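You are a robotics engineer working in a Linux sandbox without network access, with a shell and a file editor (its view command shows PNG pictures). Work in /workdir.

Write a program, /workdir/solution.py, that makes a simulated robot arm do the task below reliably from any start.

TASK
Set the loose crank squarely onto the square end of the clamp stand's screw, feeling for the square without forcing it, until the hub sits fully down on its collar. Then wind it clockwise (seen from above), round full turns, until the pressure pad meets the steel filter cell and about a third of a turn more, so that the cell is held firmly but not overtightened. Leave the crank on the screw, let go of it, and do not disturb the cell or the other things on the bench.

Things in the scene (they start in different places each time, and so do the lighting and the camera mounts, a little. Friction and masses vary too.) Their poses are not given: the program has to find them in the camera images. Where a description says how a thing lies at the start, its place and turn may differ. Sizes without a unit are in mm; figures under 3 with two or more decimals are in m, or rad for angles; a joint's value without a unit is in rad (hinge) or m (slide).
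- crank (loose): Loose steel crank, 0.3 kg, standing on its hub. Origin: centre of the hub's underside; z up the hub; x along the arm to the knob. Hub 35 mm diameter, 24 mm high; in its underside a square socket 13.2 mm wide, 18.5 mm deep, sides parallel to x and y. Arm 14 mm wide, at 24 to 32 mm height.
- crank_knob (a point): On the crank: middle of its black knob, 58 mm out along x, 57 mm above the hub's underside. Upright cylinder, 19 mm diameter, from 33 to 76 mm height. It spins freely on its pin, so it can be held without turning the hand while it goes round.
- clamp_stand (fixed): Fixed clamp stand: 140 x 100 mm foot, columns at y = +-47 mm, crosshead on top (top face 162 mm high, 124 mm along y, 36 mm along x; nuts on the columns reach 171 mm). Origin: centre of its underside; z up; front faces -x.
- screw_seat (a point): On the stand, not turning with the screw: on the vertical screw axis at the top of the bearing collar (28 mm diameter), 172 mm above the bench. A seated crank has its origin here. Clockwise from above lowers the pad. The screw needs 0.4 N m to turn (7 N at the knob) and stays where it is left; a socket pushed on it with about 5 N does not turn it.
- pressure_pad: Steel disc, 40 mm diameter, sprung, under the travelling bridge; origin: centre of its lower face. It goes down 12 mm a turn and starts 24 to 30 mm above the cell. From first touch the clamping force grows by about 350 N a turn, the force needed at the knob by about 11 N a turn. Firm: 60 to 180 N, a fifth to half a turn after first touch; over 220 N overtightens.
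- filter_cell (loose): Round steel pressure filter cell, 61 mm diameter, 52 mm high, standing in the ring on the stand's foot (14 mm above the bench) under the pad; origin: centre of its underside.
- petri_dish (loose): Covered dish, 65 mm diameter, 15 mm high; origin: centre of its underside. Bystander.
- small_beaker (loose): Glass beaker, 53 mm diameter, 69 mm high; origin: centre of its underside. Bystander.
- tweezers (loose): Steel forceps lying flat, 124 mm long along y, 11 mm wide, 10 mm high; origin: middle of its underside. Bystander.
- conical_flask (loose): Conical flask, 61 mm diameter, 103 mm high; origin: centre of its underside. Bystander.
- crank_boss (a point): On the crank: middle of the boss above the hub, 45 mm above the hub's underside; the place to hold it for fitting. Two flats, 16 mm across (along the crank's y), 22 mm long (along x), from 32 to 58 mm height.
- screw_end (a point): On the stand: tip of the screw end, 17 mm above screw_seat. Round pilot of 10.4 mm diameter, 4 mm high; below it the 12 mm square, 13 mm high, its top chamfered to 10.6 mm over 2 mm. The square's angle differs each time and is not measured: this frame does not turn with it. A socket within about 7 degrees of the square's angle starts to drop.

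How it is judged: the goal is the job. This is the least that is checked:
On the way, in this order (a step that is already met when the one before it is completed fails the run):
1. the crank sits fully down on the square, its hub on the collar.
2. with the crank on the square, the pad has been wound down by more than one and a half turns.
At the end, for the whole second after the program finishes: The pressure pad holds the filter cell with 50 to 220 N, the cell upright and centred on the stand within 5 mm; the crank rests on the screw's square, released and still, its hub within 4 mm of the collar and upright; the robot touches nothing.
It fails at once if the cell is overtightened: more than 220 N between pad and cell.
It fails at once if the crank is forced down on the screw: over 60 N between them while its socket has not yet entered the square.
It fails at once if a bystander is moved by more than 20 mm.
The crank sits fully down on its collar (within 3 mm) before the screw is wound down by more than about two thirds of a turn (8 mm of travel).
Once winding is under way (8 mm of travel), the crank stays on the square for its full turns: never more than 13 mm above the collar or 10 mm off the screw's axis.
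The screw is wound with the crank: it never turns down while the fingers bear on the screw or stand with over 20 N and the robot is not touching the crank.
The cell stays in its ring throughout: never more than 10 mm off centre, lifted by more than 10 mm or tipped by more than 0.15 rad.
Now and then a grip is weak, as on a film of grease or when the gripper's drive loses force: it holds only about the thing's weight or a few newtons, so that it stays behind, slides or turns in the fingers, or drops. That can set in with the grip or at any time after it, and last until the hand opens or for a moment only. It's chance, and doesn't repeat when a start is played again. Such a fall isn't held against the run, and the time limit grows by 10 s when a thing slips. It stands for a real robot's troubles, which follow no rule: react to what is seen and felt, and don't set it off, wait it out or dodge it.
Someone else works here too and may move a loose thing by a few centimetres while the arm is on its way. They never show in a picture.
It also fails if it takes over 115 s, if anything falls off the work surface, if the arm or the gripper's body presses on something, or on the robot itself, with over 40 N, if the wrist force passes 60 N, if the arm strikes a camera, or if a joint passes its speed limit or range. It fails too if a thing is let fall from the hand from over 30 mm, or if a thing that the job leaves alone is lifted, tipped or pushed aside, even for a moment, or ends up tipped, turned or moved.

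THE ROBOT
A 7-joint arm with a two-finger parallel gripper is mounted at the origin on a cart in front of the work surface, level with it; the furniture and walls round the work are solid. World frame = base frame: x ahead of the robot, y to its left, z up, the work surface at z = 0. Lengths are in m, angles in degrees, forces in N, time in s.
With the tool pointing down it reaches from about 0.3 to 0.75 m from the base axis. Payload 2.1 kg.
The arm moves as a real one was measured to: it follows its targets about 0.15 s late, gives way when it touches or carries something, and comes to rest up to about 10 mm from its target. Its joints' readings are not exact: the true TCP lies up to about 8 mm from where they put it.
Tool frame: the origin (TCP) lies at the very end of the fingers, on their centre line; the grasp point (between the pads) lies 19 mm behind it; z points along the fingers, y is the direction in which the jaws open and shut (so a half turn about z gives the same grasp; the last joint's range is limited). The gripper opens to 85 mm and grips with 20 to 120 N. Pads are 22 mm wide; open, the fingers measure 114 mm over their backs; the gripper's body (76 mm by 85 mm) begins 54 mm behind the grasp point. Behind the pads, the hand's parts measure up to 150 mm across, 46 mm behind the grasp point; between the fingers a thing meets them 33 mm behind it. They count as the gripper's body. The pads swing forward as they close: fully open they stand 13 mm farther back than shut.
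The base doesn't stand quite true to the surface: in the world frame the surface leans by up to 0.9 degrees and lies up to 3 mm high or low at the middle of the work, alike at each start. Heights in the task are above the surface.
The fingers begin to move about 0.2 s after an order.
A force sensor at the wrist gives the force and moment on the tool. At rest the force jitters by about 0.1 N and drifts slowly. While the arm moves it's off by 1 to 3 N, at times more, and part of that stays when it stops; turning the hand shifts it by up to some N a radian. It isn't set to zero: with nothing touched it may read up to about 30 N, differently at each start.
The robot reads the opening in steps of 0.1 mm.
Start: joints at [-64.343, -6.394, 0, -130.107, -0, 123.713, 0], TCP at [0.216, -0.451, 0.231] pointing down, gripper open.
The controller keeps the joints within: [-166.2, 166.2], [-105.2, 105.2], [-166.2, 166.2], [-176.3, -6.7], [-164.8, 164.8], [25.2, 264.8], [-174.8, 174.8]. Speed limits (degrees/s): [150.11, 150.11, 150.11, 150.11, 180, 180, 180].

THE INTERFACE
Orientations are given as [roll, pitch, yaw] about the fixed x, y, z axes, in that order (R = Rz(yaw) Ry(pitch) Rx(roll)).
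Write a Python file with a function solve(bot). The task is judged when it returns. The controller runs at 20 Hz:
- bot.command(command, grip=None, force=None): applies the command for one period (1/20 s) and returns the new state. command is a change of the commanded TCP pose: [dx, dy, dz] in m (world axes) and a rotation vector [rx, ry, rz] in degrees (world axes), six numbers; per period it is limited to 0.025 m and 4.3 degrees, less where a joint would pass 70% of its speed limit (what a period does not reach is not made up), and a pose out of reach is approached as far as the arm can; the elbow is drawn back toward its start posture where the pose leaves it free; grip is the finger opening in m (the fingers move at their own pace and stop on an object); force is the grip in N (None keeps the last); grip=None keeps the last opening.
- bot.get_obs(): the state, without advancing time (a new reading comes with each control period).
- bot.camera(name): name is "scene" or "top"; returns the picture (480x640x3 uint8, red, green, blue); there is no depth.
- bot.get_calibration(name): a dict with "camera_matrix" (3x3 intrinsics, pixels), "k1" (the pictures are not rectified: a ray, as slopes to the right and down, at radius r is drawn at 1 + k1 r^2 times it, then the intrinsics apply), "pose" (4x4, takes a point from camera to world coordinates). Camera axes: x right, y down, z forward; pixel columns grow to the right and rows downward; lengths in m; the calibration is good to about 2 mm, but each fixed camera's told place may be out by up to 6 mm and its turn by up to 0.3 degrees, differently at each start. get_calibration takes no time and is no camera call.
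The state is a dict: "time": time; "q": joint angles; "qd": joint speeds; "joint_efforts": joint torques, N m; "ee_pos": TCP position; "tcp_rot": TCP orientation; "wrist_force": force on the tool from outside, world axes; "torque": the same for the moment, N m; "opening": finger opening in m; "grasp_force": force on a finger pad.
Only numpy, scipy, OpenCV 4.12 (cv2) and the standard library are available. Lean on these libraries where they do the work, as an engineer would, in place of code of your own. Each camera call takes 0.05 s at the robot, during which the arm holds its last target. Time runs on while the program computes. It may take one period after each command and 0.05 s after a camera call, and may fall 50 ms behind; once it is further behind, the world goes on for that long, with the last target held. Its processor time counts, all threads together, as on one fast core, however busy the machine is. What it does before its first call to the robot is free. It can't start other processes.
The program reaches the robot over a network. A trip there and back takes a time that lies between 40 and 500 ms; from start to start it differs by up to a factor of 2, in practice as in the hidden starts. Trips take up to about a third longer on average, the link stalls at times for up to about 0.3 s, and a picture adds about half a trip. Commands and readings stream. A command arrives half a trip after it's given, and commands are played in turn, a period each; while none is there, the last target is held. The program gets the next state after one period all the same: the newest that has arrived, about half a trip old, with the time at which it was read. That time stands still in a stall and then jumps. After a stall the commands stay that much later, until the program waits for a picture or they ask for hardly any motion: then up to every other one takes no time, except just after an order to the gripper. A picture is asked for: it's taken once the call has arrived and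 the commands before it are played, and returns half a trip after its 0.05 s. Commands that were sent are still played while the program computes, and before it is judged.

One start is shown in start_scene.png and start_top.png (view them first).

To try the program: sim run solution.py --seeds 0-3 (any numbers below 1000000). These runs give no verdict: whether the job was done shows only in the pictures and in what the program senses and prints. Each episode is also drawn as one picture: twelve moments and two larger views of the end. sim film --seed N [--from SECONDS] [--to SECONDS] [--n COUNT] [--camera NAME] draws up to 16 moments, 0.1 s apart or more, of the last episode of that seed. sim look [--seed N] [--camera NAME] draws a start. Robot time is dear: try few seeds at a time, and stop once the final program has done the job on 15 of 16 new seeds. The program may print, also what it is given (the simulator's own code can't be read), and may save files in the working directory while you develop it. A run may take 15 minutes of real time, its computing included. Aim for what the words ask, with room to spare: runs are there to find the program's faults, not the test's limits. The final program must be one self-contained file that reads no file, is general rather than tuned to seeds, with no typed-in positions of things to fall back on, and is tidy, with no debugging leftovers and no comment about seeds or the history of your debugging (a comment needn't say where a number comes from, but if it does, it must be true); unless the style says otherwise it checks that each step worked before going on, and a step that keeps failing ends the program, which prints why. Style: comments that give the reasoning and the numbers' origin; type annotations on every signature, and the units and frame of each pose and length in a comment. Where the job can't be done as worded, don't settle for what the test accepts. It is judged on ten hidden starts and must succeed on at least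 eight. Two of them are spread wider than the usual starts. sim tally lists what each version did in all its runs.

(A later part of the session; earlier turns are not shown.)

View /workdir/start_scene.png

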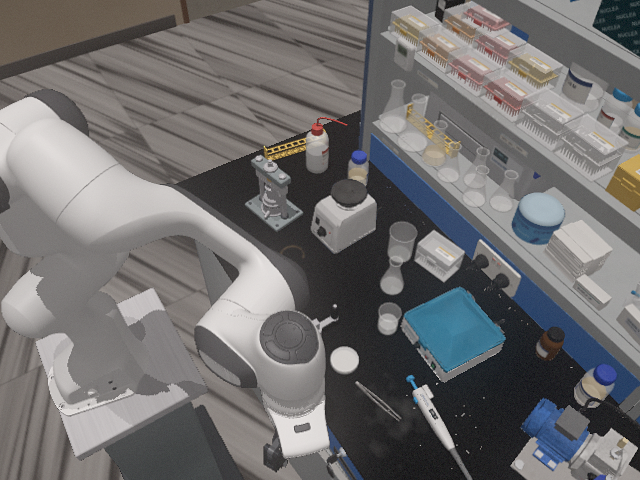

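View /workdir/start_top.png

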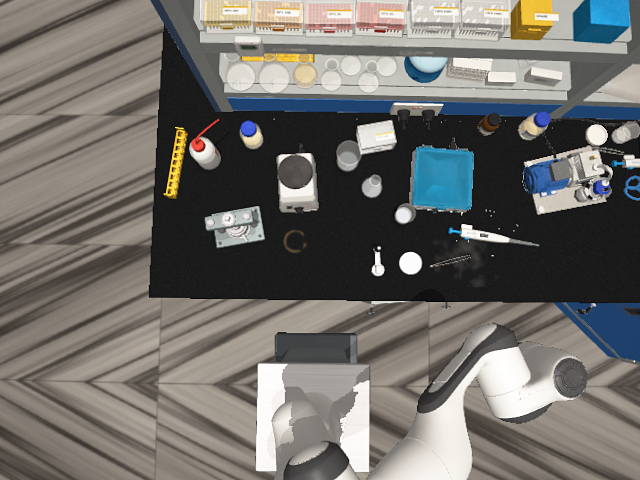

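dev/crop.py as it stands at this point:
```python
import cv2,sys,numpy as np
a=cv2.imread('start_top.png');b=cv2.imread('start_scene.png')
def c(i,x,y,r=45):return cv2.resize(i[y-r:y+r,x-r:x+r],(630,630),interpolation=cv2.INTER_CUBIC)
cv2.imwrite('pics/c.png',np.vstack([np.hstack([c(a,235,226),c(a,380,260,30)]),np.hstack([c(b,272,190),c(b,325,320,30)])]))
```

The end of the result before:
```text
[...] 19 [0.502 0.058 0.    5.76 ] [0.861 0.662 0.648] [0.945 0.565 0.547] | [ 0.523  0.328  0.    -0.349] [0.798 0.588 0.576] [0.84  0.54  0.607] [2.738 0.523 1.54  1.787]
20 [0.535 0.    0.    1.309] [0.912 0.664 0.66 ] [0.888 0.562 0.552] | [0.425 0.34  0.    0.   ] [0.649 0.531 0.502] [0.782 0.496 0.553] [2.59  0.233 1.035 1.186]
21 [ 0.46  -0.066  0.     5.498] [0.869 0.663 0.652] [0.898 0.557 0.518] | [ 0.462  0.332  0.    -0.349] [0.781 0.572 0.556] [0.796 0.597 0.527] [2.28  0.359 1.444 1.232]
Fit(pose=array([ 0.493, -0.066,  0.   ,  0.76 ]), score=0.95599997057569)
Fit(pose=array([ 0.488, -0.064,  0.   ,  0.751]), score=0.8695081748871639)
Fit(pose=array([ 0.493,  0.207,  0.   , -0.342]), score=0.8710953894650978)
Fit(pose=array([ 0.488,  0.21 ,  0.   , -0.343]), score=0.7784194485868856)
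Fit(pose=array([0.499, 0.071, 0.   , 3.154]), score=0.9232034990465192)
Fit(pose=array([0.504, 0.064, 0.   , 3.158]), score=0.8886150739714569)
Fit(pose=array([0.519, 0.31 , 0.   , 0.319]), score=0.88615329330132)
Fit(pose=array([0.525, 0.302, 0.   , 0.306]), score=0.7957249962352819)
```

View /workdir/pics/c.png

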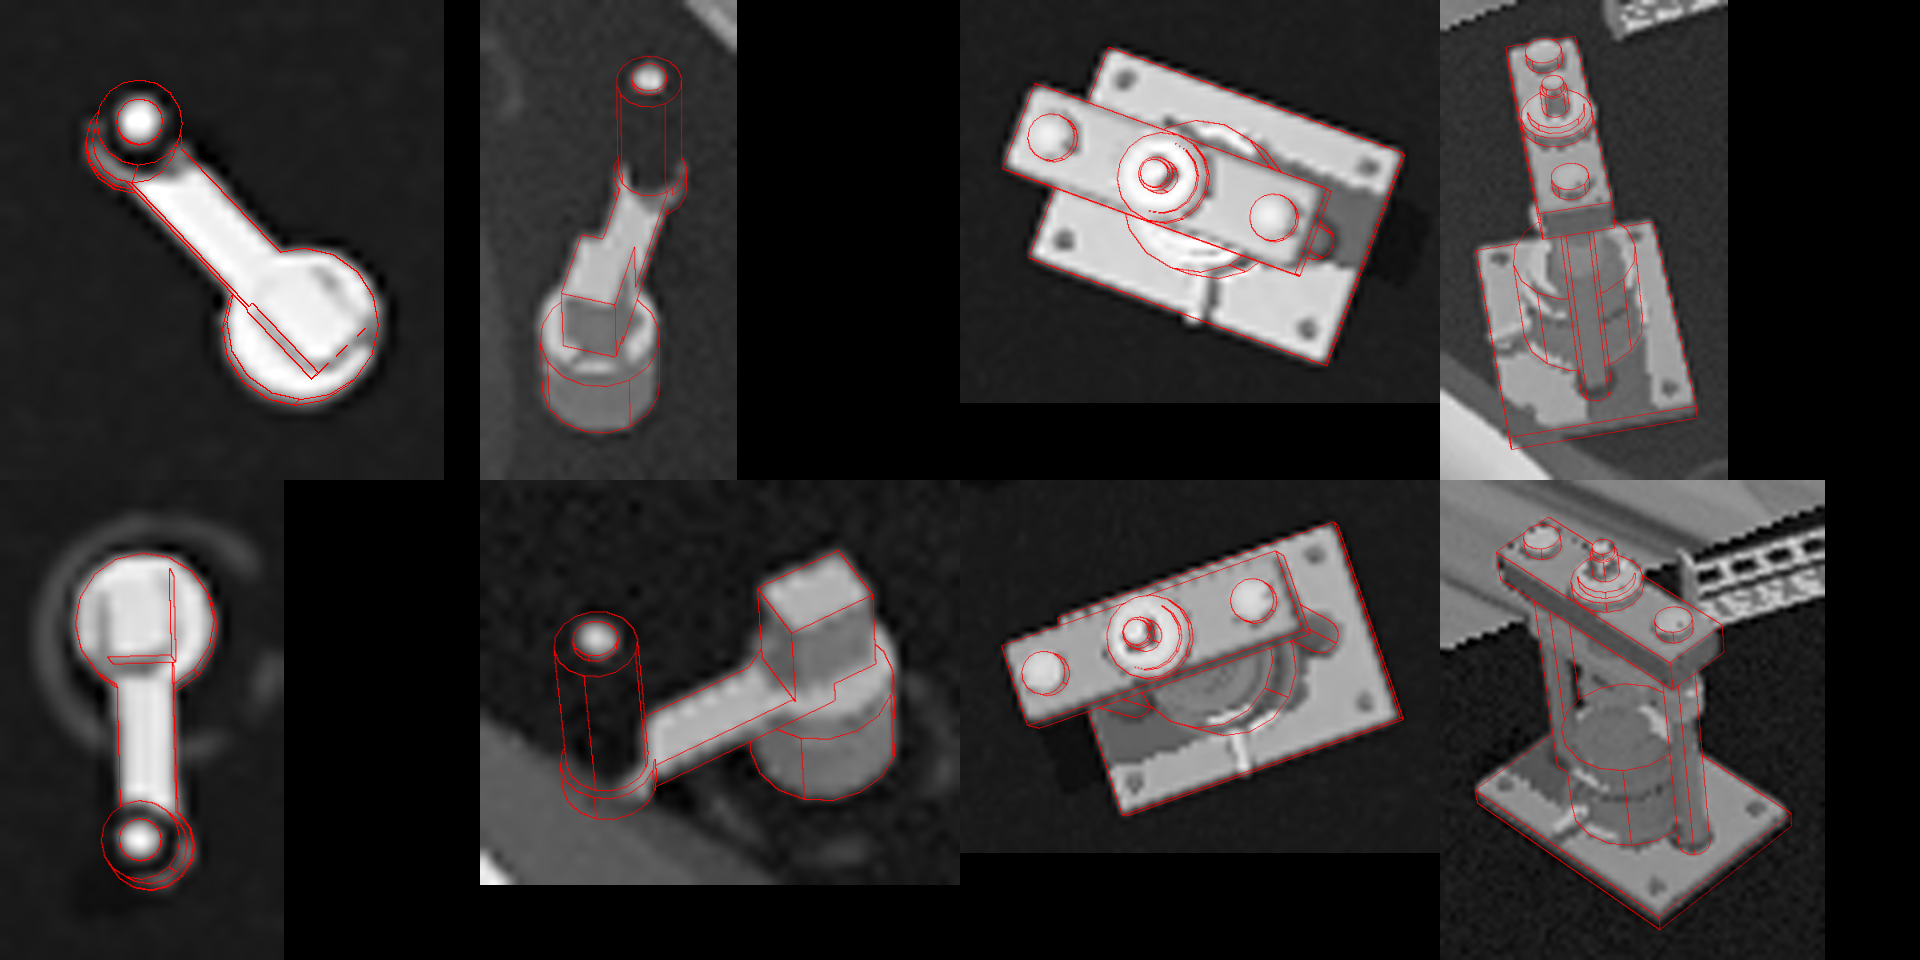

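```bash
cd /workdir; cat > dev/logwrap.py <<'E'

# ---- dev logging
import pickle as _pk, time as _tm, os as _os, traceback as _tb
_solve=solve
class _Log:
    def __init__(s,b): s.b=b; s.rows=[]; s.pics=[]; s.cal={}; s.notes=[]
    def command(s,c,grip=None,force=None):
        o=s.b.command(c,grip,force); s.rows.append((np.array(c,float),grip,force,o)); return o
    def get_obs(s): return s.b.get_obs()
    def camera(s,n):
        p=s.b.camera(n); s.pics.append((n,len(s.rows),s.b.get_obs(),p)); return p
    def get_calibration(s,n):
        s.cal[n]=s.b.get_calibration(n); return s.cal[n]
_L=None
def dbg(*a):
    _L.notes.append((len(_L.rows),a)); print('%.1f'%_L.b.get_obs()['time'],*a)
def solve(bot):
    global _L
    np.set_printoptions(precision=4,suppress=True,linewidth=200)
    _L=_Log(bot); o0=bot.get_obs()
    try: _solve(_L)
    except Exception: print(_tb.format_exc())
    finally:
        name='/workdir/data/r%d_%d.pkl'%(_tm.time()%1000000,abs(o0['wrist_force'][0])*100)
        _pk.dump(dict(rows=_L.rows,pics=_L.pics,cal=_L.cal,notes=_L.notes,o0=o0),open(name,'wb')); print(name)
E
cat > dev/e1.py <<'E'
def solve(bot):
    o=bot.get_obs(); P=np.array(o['ee_pos']); Y=[np.radians(o['tcp_rot'][2])]
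    def step(p,y,**k):
        o=bot.command(np.r_[p-P,0,0,np.degrees(y-Y[0])],**k); P[:]=p; Y[0]=y; return o
    def hold(t,**k):
        for _ in range(int(t*20)): o=step(P.copy(),Y[0],**k)
        return o
    def move(p,y=None,T=None,**k):
        y=Y[0] if y is None else y; p0=P.copy();y0=Y[0];p=np.array(p)
        T=T or max(.4,np.linalg.norm(p-p0)/.18,abs(y-y0)/.7);n=int(T*20)
        for i in range(1,n+1):
            s=(1-np.cos(np.pi*i/n))/2; o=step(p0+s*(p-p0),y0+s*(y-y0),**k)
    def rep(n):
        o=bot.get_obs();dbg(n,(o['ee_pos']-P)*1000,o['tcp_rot'],np.degrees(Y[0]),o['wrist_force'],o['torque'],o['opening'],o['grasp_force'])
    def pics(both=True):
        bot.camera('scene')
        if both: bot.camera('top')
    for n in('top','scene'):bot.get_calibration(n)
    pics(); t=_tm.process_time(); v=View(bot.camera('top'),bot.get_calibration('top'));fit_shape(v,STAND,[.493,.207,0,-.34]);dbg('cpu',_tm.process_time()-t,_os.environ.get('OPENBLAS_NUM_THREADS'),_os.environ.get('OMP_NUM_THREADS'))
    c=np.array([.4905,-.065,0]);S=np.array([.4905,.2085,0])
    move(c+[0,0,.22],.755,grip=.05);move(c+[0,0,.12]);hold(1);rep('hover');pics()
    for _ in range(2):
        e=c+[0,0,.12]-bot.get_obs()['ee_pos'];move(P+e);hold(.8);rep('corr')
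    move(P+[0,0,-.082],T=1.5);hold(1);rep('down');pics()
    hold(1.5,grip=0,force=80);rep('closed');pics()
    move(P+[0,0,.06]);hold(1);rep('lift');pics()
    move(P+[0,0,.17]);move(S+[0,0,.26],1.2);hold(1);rep('above');pics()
    for y in(.4,-.4,1.2): move(P,y);hold(1);rep('yaw');pics()
    for ax in range(3):
        for d in(.001,.001,.002,-.001,-.001,-.002):
            step(P+np.eye(3)[ax]*d,Y[0]);hold(.7);rep('step%d %g'%(ax,d))
    p0=P.copy()
    for i in range(100):
        a=i/40*2*np.pi;step(p0+.003*np.array([np.sin(a),1-np.cos(a),0]),Y[0])
    move(p0);hold(1);rep('pre')
    f0=bot.get_obs()['wrist_force'].copy()
    for i in range(240):
        o=step(P+[0,0,-.0004],Y[0])
        if o['wrist_force'][2]-f0[2]>10:break
    hold(1);rep('touch');pics()
    for d in([.004,0,0],[-.008,0,0],[.004,.004,0],[0,-.008,0]):
        move(P+d,T=1);hold(.5);rep('slide')
    move(P+[0,0,.03]);hold(1);rep('off')
E
cat dev/p1_vision.py dev/e1.py dev/logwrap.py > dev/run.py; sim run dev/run.py --seeds 0
```

```text
seed 0: ran (73.08 s, 0.07 s of it while the program computed)
  peaks (forces smoothed over 0.04 s; joint_speed as a share of its limit): {'wrist_N': 16.5, 'joint_speed': 0.35}
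  printed:
    1.1 cpu 0.17239774899999993 1 1
    5.3 hover [-0.7956  2.0354 -3.5444] [-178.7385   -0.1998   43.6051] 43.258313532377144 [  1.1088   4.9591 -12.1223] [-0.0113 -0.0451 -0.0418] 0.050008000000000004 0.0
    7.4 corr [ 0.3845  1.344  -4.3726] [-179.1907   -0.2255   43.4589] 43.258313532377144 [  1.0371   4.9754 -12.2437] [ 0.0149 -0.0366 -0.0375] 0.050008000000000004 0.0
    8.6 corr [ 1.8803  0.6576 -4.5424] [-179.3263   -0.1525   43.5017] 43.258313532377144 [  1.0714   4.9027 -12.3656] [ 0.0126 -0.041  -0.0318] 0.050008000000000004 0.0
    11.1 down [-4.1016  1.9426  1.5239] [-178.716     0.107    43.3753] 43.258313532377144 [  1.0143   4.9711 -12.1976] [ 0.0069 -0.0496 -0.0387] 0.050008000000000004 0.0
    13.5 closed [-2.2194  0.9171  2.392 ] [-179.0993   -0.0131   43.372 ] 43.258313532377144 [  1.6442   4.5279 -12.2755] [-0.13   -0.2272 -0.0344] 0.015827 8.958117216825485
    15.8 lift [ 1.1035  0.2247 -0.0475] [179.9389  -0.4966  43.5127] 43.258313532377144 [  1.2779   4.8454 -12.211 ] [ 0.017  -0.0287 -0.0341] 0.0 0.0
    20.2 above [-3.1219 -1.6757 -0.5726] [-179.8299   -0.2151   69.0802] 68.75493541569878 [  1.3983   4.0019 -12.1868] [ 0.0151 -0.0832 -0.0397] 0.0 0.0
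    23.2 yaw [-3.2785 -1.1864 -0.1553] [-179.4643   -0.0751   23.6286] 22.918311805232932 [  1.0732   5.6937 -12.1982] [ 0.0478 -0.0161 -0.0187] 0.0 0.0
    26.5 yaw [-3.4825 -0.7361 -0.1774] [-179.4816    0.4303  -22.2353] -22.918311805232932 [  2.1168   7.0338 -12.1703] [ 0.1416 -0.      0.0297] 0.0 0.0
    30.9 yaw [-3.9644  0.3761 -0.1506] [-179.514    -0.5724   67.7428] 68.7549354156988 [  1.3778   3.9114 -12.1231] [ 0.0031 -0.0848 -0.0358] 0.0 0.0
    32.5 step0 0.001 [-4.6208  0.0411 -0.1906] [-179.5126   -0.5748   67.756 ] 68.7549354156988 [  1.43     4.2029 -12.1287] [-0.0018 -0.0892 -0.042 ] 0.0 0.0
    33.3 step0 0.001 [-4.5302  0.1762 -0.2867] [-179.5194   -0.5893   67.7619] 68.7549354156988 [  1.4559   4.1099 -12.2198] [-0.0034 -0.088  -0.0368] 0.0 0.0
    34.0 step0 0.002 [-4.4182  0.296  -0.3229] [-179.5428   -0.6242   67.764 ] 68.7549354156988 [  1.4321   3.9099 -12.1565] [-0.007  -0.0887 -0.0419] 0.0 0.0
    34.8 step0 -0.001 [-3.3521  0.4701 -0.3256] [-179.5431   -0.6268   67.7786] 68.7549354156988 [  1.3236   4.0747 -12.2023] [ 0.0049 -0.0805 -0.0506] 0.0 0.0
    35.5 step0 -0.001 [-2.4869  0.8089 -0.2984] [-179.5462   -0.6276   67.8203] 68.7549354156988 [  1.3794   3.8838 -12.1572] [-0.0093 -0.0797 -0.039 ] 0.0 0.0
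    36.3 step0 -0.002 [-0.8074  1.5241 -0.3145] [-179.5428   -0.6266   67.9034] 68.7549354156988 [  1.4583   3.9368 -12.1777] [-0.0021 -0.0804 -0.0437] 0.0 0.0
    37.0 step1 0.001 [-1.1291  1.2588 -0.3418] [-179.5414   -0.624    67.9882] 68.7549354156988 [  1.5397   3.9672 -12.1062] [-0.0183 -0.0729 -0.0394] 0.0 0.0
    37.8 step1 0.001 [-1.4473  1.0064 -0.3081] [-179.5427   -0.6257   68.0787] 68.7549354156988 [  1.4859   3.8489 -12.2208] [-0.0131 -0.0912 -0.0484] 0.0 0.0
    38.5 step1 0.002 [-2.1658  0.6625 -0.3109] [-179.5422   -0.626    68.27  ] 68.7549354156988 [  1.6709   3.849  -12.2744] [-0.0117 -0.0984 -0.05  ] 0.0 0.0
    39.3 step1 -0.001 [-2.1092  1.4962 -0.341 ] [-179.5392   -0.6254   68.2531] 68.7549354156988 [  1.5033   4.0769 -12.1957] [-0.0031 -0.0928 -0.0529] 0.0 0.0
    40.0 step1 -0.001 [-1.7123  1.6303 -0.3173] [-179.5395   -0.6316   68.1478] 68.7549354156988 [  1.4921   4.201  -12.2878] [ 0.0001 -0.0957 -0.037 ] 0.0 0.0
    40.8 step1 -0.002 [-1.0654  2.0983 -0.3234] [-179.5311   -0.6355   67.9663] 68.7549354156988 [  1.4434   4.1164 -12.1524] [-0.0079 -0.0792 -0.0469] 0.0 0.0
    41.5 step2 0.001 [-1.0486  2.0753 -1.3216] [-179.5342   -0.6346   67.9663] 68.7549354156988 [  1.4191   4.268  -12.1941] [-0.0003 -0.0827 -0.0437] 0.0 0.0
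    42.3 step2 0.001 [-1.0363  2.0719 -2.3204] [-179.5337   -0.637    67.9615] 68.7549354156988 [  1.4357   4.2865 -12.201 ] [ 0.0011 -0.0914 -0.051 ] 0.0 0.0
    43.1 step2 0.002 [ 0.005   2.5396 -2.959 ] [-179.6526   -0.7558   67.9685] 68.7549354156988 [  1.4215   4.1171 -12.2782] [-0.0079 -0.0762 -0.0445] 0.0 0.0
    43.8 step2 -0.001 [ 0.0114  2.525  -1.9708] [-179.6525   -0.753    67.9698] 68.7549354156988 [  1.4595   4.1186 -12.2564] [ 0.0028 -0.0851 -0.0403] 0.0 0.0
    44.5 step2 -0.001 [-0.003   2.5216 -0.962 ] [-179.6497   -0.7523   67.9661] 68.7549354156988 [  1.4108   4.1315 -12.2971] [ 0.0073 -0.0814 -0.0436] 0.0 0.0
    45.3 step2 -0.002 [-0.4264  2.3704  0.4997] [-179.6056   -0.7063   67.9708] 68.7549354156988 [  1.4529   4.0492 -12.2447] [-0.0123 -0.0858 -0.0414] 0.0 0.0
    51.7 pre [-1.0906  3.5073 -0.3195] [-179.5211   -0.6636   68.1054] 68.7549354156988 [  1.4156   4.1589 -12.3286] [ 0.0022 -0.0871 -0.0494] 0.0 0.0
    63.2 touch [-5.5484  1.0781 13.9469] [-178.7824    0.2001   67.9984] 68.7549354156988 [-2.0023  2.1758  1.4994] [-0.4776  0.9129 -0.0286] -0.0 6.7886437475681305
    65.6 slide [-9.3827  0.9935 14.0115] [-178.7976    0.1844   67.9803] 68.7549354156988 [-3.0906  2.7518  1.4445] [-0.316   1.2072 -0.0228] -0.0 6.711862818337977
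    67.1 slide [-1.5401  0.9467 13.8606] [-178.7848    0.1991   67.9857] 68.7549354156988 [-2.1981  3.14    3.7109] [-0.2173  0.9844 -0.0274] -0.0 7.896817401051521
    68.6 slide [-5.4695 -2.95   13.8707] [-178.7987    0.1843   67.9919] 68.7549354156988 [-2.7741  1.6123  3.6788] [-0.6031  1.1599 -0.0261] -0.0 7.878384198993444
    70.1 slide [-5.3674  4.8224 13.8935] [-178.8027    0.1851   67.9691] 68.7549354156988 [-3.6277  4.2967  3.519 ] [ 0.1353  1.3876 -0.0261] -0.0 7.789966184645891
    71.5 off [ 3.0484  4.9956 -2.9351] [-179.9075   -0.9008   67.8306] 68.7549354156988 [  1.3781   4.1698 -12.3689] [ 0.0018 -0.0676 -0.0353] 0.0 0.0
    /workdir/data/r225754_376.pkl
seed 0 drawn, picture: /workdir/pics/film_3_0.png
1 run
```

View /workdir/pics/film_3_0.png

```bash
cd /workdir; python3 -c "import matplotlib" ; cat > dev/lib.py <<'E'
import pickle,glob,numpy as np,cv2,os
np.set_printoptions(precision=3,suppress=True,linewidth=220)
def load(f=-1):
    if isinstance(f,int): f=sorted(glob.glob('data/r*'),key=os.path.getmtime)[f]
    d=pickle.load(open(f,'rb'));R=d['rows']
    for k in R[0][3]: d[k]=np.array([r[3][k] for r in R])
    d['cmd']=np.cumsum([r[0] for r in R],0)+np.r_[d['o0']['ee_pos'],0,0,d['o0']['tcp_rot'][2]];d['name']=f
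    return d
def plot(panels,x,fn='pics/p.png',W=1600,H=220):
    out=[]
    for name,ys in panels:
        ys=np.atleast_2d(np.array(ys).T);im=np.full((H,W,3),255,np.uint8);lo,hi=np.nanmin(ys),np.nanmax(ys)+1e-9
        X=60+(x-x.min())/(np.ptp(x)+1e-9)*(W-70)
        for v in np.linspace(lo,hi,5):
            y=int(H-15-(v-lo)/(hi-lo)*(H-30));cv2.line(im,(60,y),(W,y),(225,)*3);cv2.putText(im,'%.4g'%v,(0,y+4),0,.4,(0,0,0))
        for v in np.linspace(x.min(),x.max(),13):
            xx=int(60+(v-x.min())/np.ptp(x)*(W-70));cv2.line(im,(xx,0),(xx,H),(225,)*3);cv2.putText(im,'%.4g'%v,(xx-10,H-2),0,.4,(0,0,0))
        for y,c in zip(ys,[(0,0,255),(0,160,0),(255,0,0),(0,0,0),(200,0,200),(0,160,200),(120,120,120)]):
            cv2.polylines(im,[np.c_[X,H-15-(y-lo)/(hi-lo)*(H-30)].astype(np.int32)],False,c,1,cv2.LINE_AA)
        cv2.putText(im,name,(70,14),0,.5,(0,0,0));out.append(im)
    cv2.imwrite(fn,np.vstack(out))
E
python3 -c "
import sys;sys.path.insert(0,'dev')
from lib import *
d=load();t=d['time']
for i in np.flatnonzero((t>11)&(t<15.5))[::2]:print(i,t[i],d['ee_pos'][i]*1000,d['opening'][i],round(d['grasp_force'][i],1),d['wrist_force'][i])
plot([('err',(d['ee_pos']-d['cmd'][:,:3]).clip(-.015,.015)*1000),('F',d['wrist_force']-d['wrist_force'][300]),('T',d['torque']),('grip',d['grasp_force']),('eff',d['joint_efforts'])],t)
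P=[p for p in d['pics'] if p[0]=='scene'];Q=[p for p in d['pics'] if p[0]=='top']
t=[cv2.resize(p[3][y:y+150,x:x+150,::-1],None,fx=3,fy=3,interpolation=cv2.INTER_CUBIC) for p,x,y in [(P[1],250,160),(P[2],250,160),(P[3],250,160),(P[4],250,160),(P[5],200,50),(P[7],200,50),(Q[2],280,180),(Q[6],170,180)]]
cv2.imwrite('pics/c.png',np.vstack([np.hstack(t[i*4:i*4+4]) for i in range(2)]))
"
```

View /workdir/pics/c.png

View /workdir/pics/p.png

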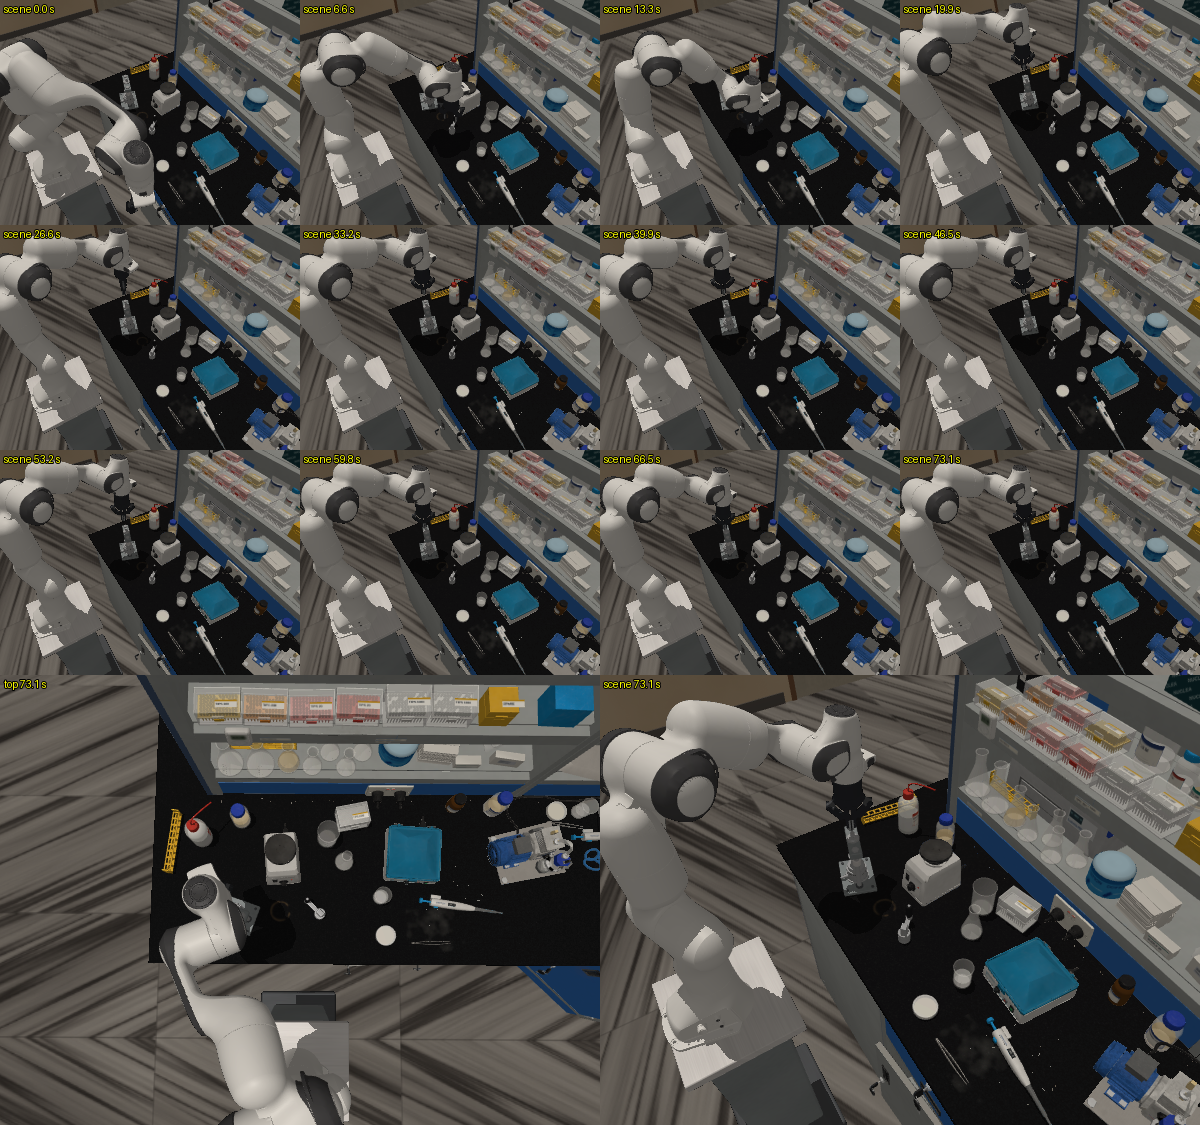

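```text
180 11.0583 [485.974 -64.363  43.854] 0.050008000000000004 0.0 [  1.154   4.881 -12.153]
182 12.0917 [485.987 -64.539  43.867] 0.050008000000000004 0.0 [  1.143   4.999 -12.112]
184 12.15 [485.994 -64.543  43.859] 0.050008000000000004 0.0 [  1.08    4.978 -12.166]
186 12.2833 [486.005 -64.545  43.879] 0.050008000000000004 0.0 [  1.091   4.938 -12.188]
188 12.375 [485.992 -64.547  43.867] 0.050008000000000004 0.0 [  1.046   5.037 -12.28 ]
190 12.4833 [485.984 -64.558  43.85 ] 0.049476000000000006 0.0 [  1.087   5.013 -12.165]
192 12.5667 [485.984 -64.629  43.863] 0.038038 0.0 [  1.121   5.076 -12.299]
194 12.675 [486.863 -65.105  44.153] 0.021679 0.6 [  1.478   4.114 -11.594]
196 12.7917 [487.678 -65.517  44.769] 0.013832 81.4 [-0.477  5.386 -8.889]
198 12.8833 [487.579 -65.415  44.674] 0.013832 81.1 [ 0.367  4.839 -8.37 ]
200 12.9667 [487.837 -65.562  44.765] 0.013832 81.2 [ 0.69   4.814 -8.571]
202 13.05 [487.898 -65.544  44.787] 0.015694 10.6 [  1.884   4.384 -12.644]
204 13.1833 [487.892 -65.422  44.777] 0.015827 9.0 [  1.694   4.54  -12.492]
206 13.2667 [487.92  -65.415  44.787] 0.015827 8.9 [  1.647   4.556 -12.442]
208 13.3917 [487.903 -65.469  44.773] 0.015827 8.9 [  1.735   4.527 -12.365]
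210 13.4917 [487.895 -65.433  44.766] 0.015827 9.0 [  1.538   4.593 -12.358]
212 14.4667 [487.904 -65.436  44.78 ] 0.015827 9.0 [  1.534   4.618 -12.037]
214 14.5417 [487.887 -65.46   44.745] 0.015827 9.0 [  1.531   4.613 -12.059]
216 14.6667 [487.874 -65.402  44.738] 0.015827 9.0 [  1.541   4.566 -12.013]
218 14.7833 [487.849 -65.423  44.726] 0.015827 9.0 [  1.497   4.655 -12.028]
220 14.8833 [488.551 -65.478  45.22 ] 0.015827 8.4 [  0.333   4.868 -14.098]
222 14.9333 [490.274 -65.557  47.159] 0.015827 8.0 [ -0.021   5.248 -14.941]
224 15.0667 [497.532 -66.215  66.187] 0.012369000000000002 0.0 [  0.932   5.422 -13.064]
226 15.1667 [500.832 -66.944  89.183] 0.000133 0.0 [  1.292   5.736 -10.894]
228 15.25 [499.668 -67.09  102.573] 0.0 0.0 [  1.485   5.239 -10.431]
230 15.375 [496.071 -66.64  105.997] 0.0 0.0 [  2.022   4.521 -12.06 ]
232 15.475 [492.403 -66.247 103.198] 0.0 0.0 [  0.863   4.885 -12.585]
Traceback (most recent call last):
  File "<string>", line 1, in <module>
    import matplotlib
ModuleNotFoundError: No module named 'matplotlib'
```

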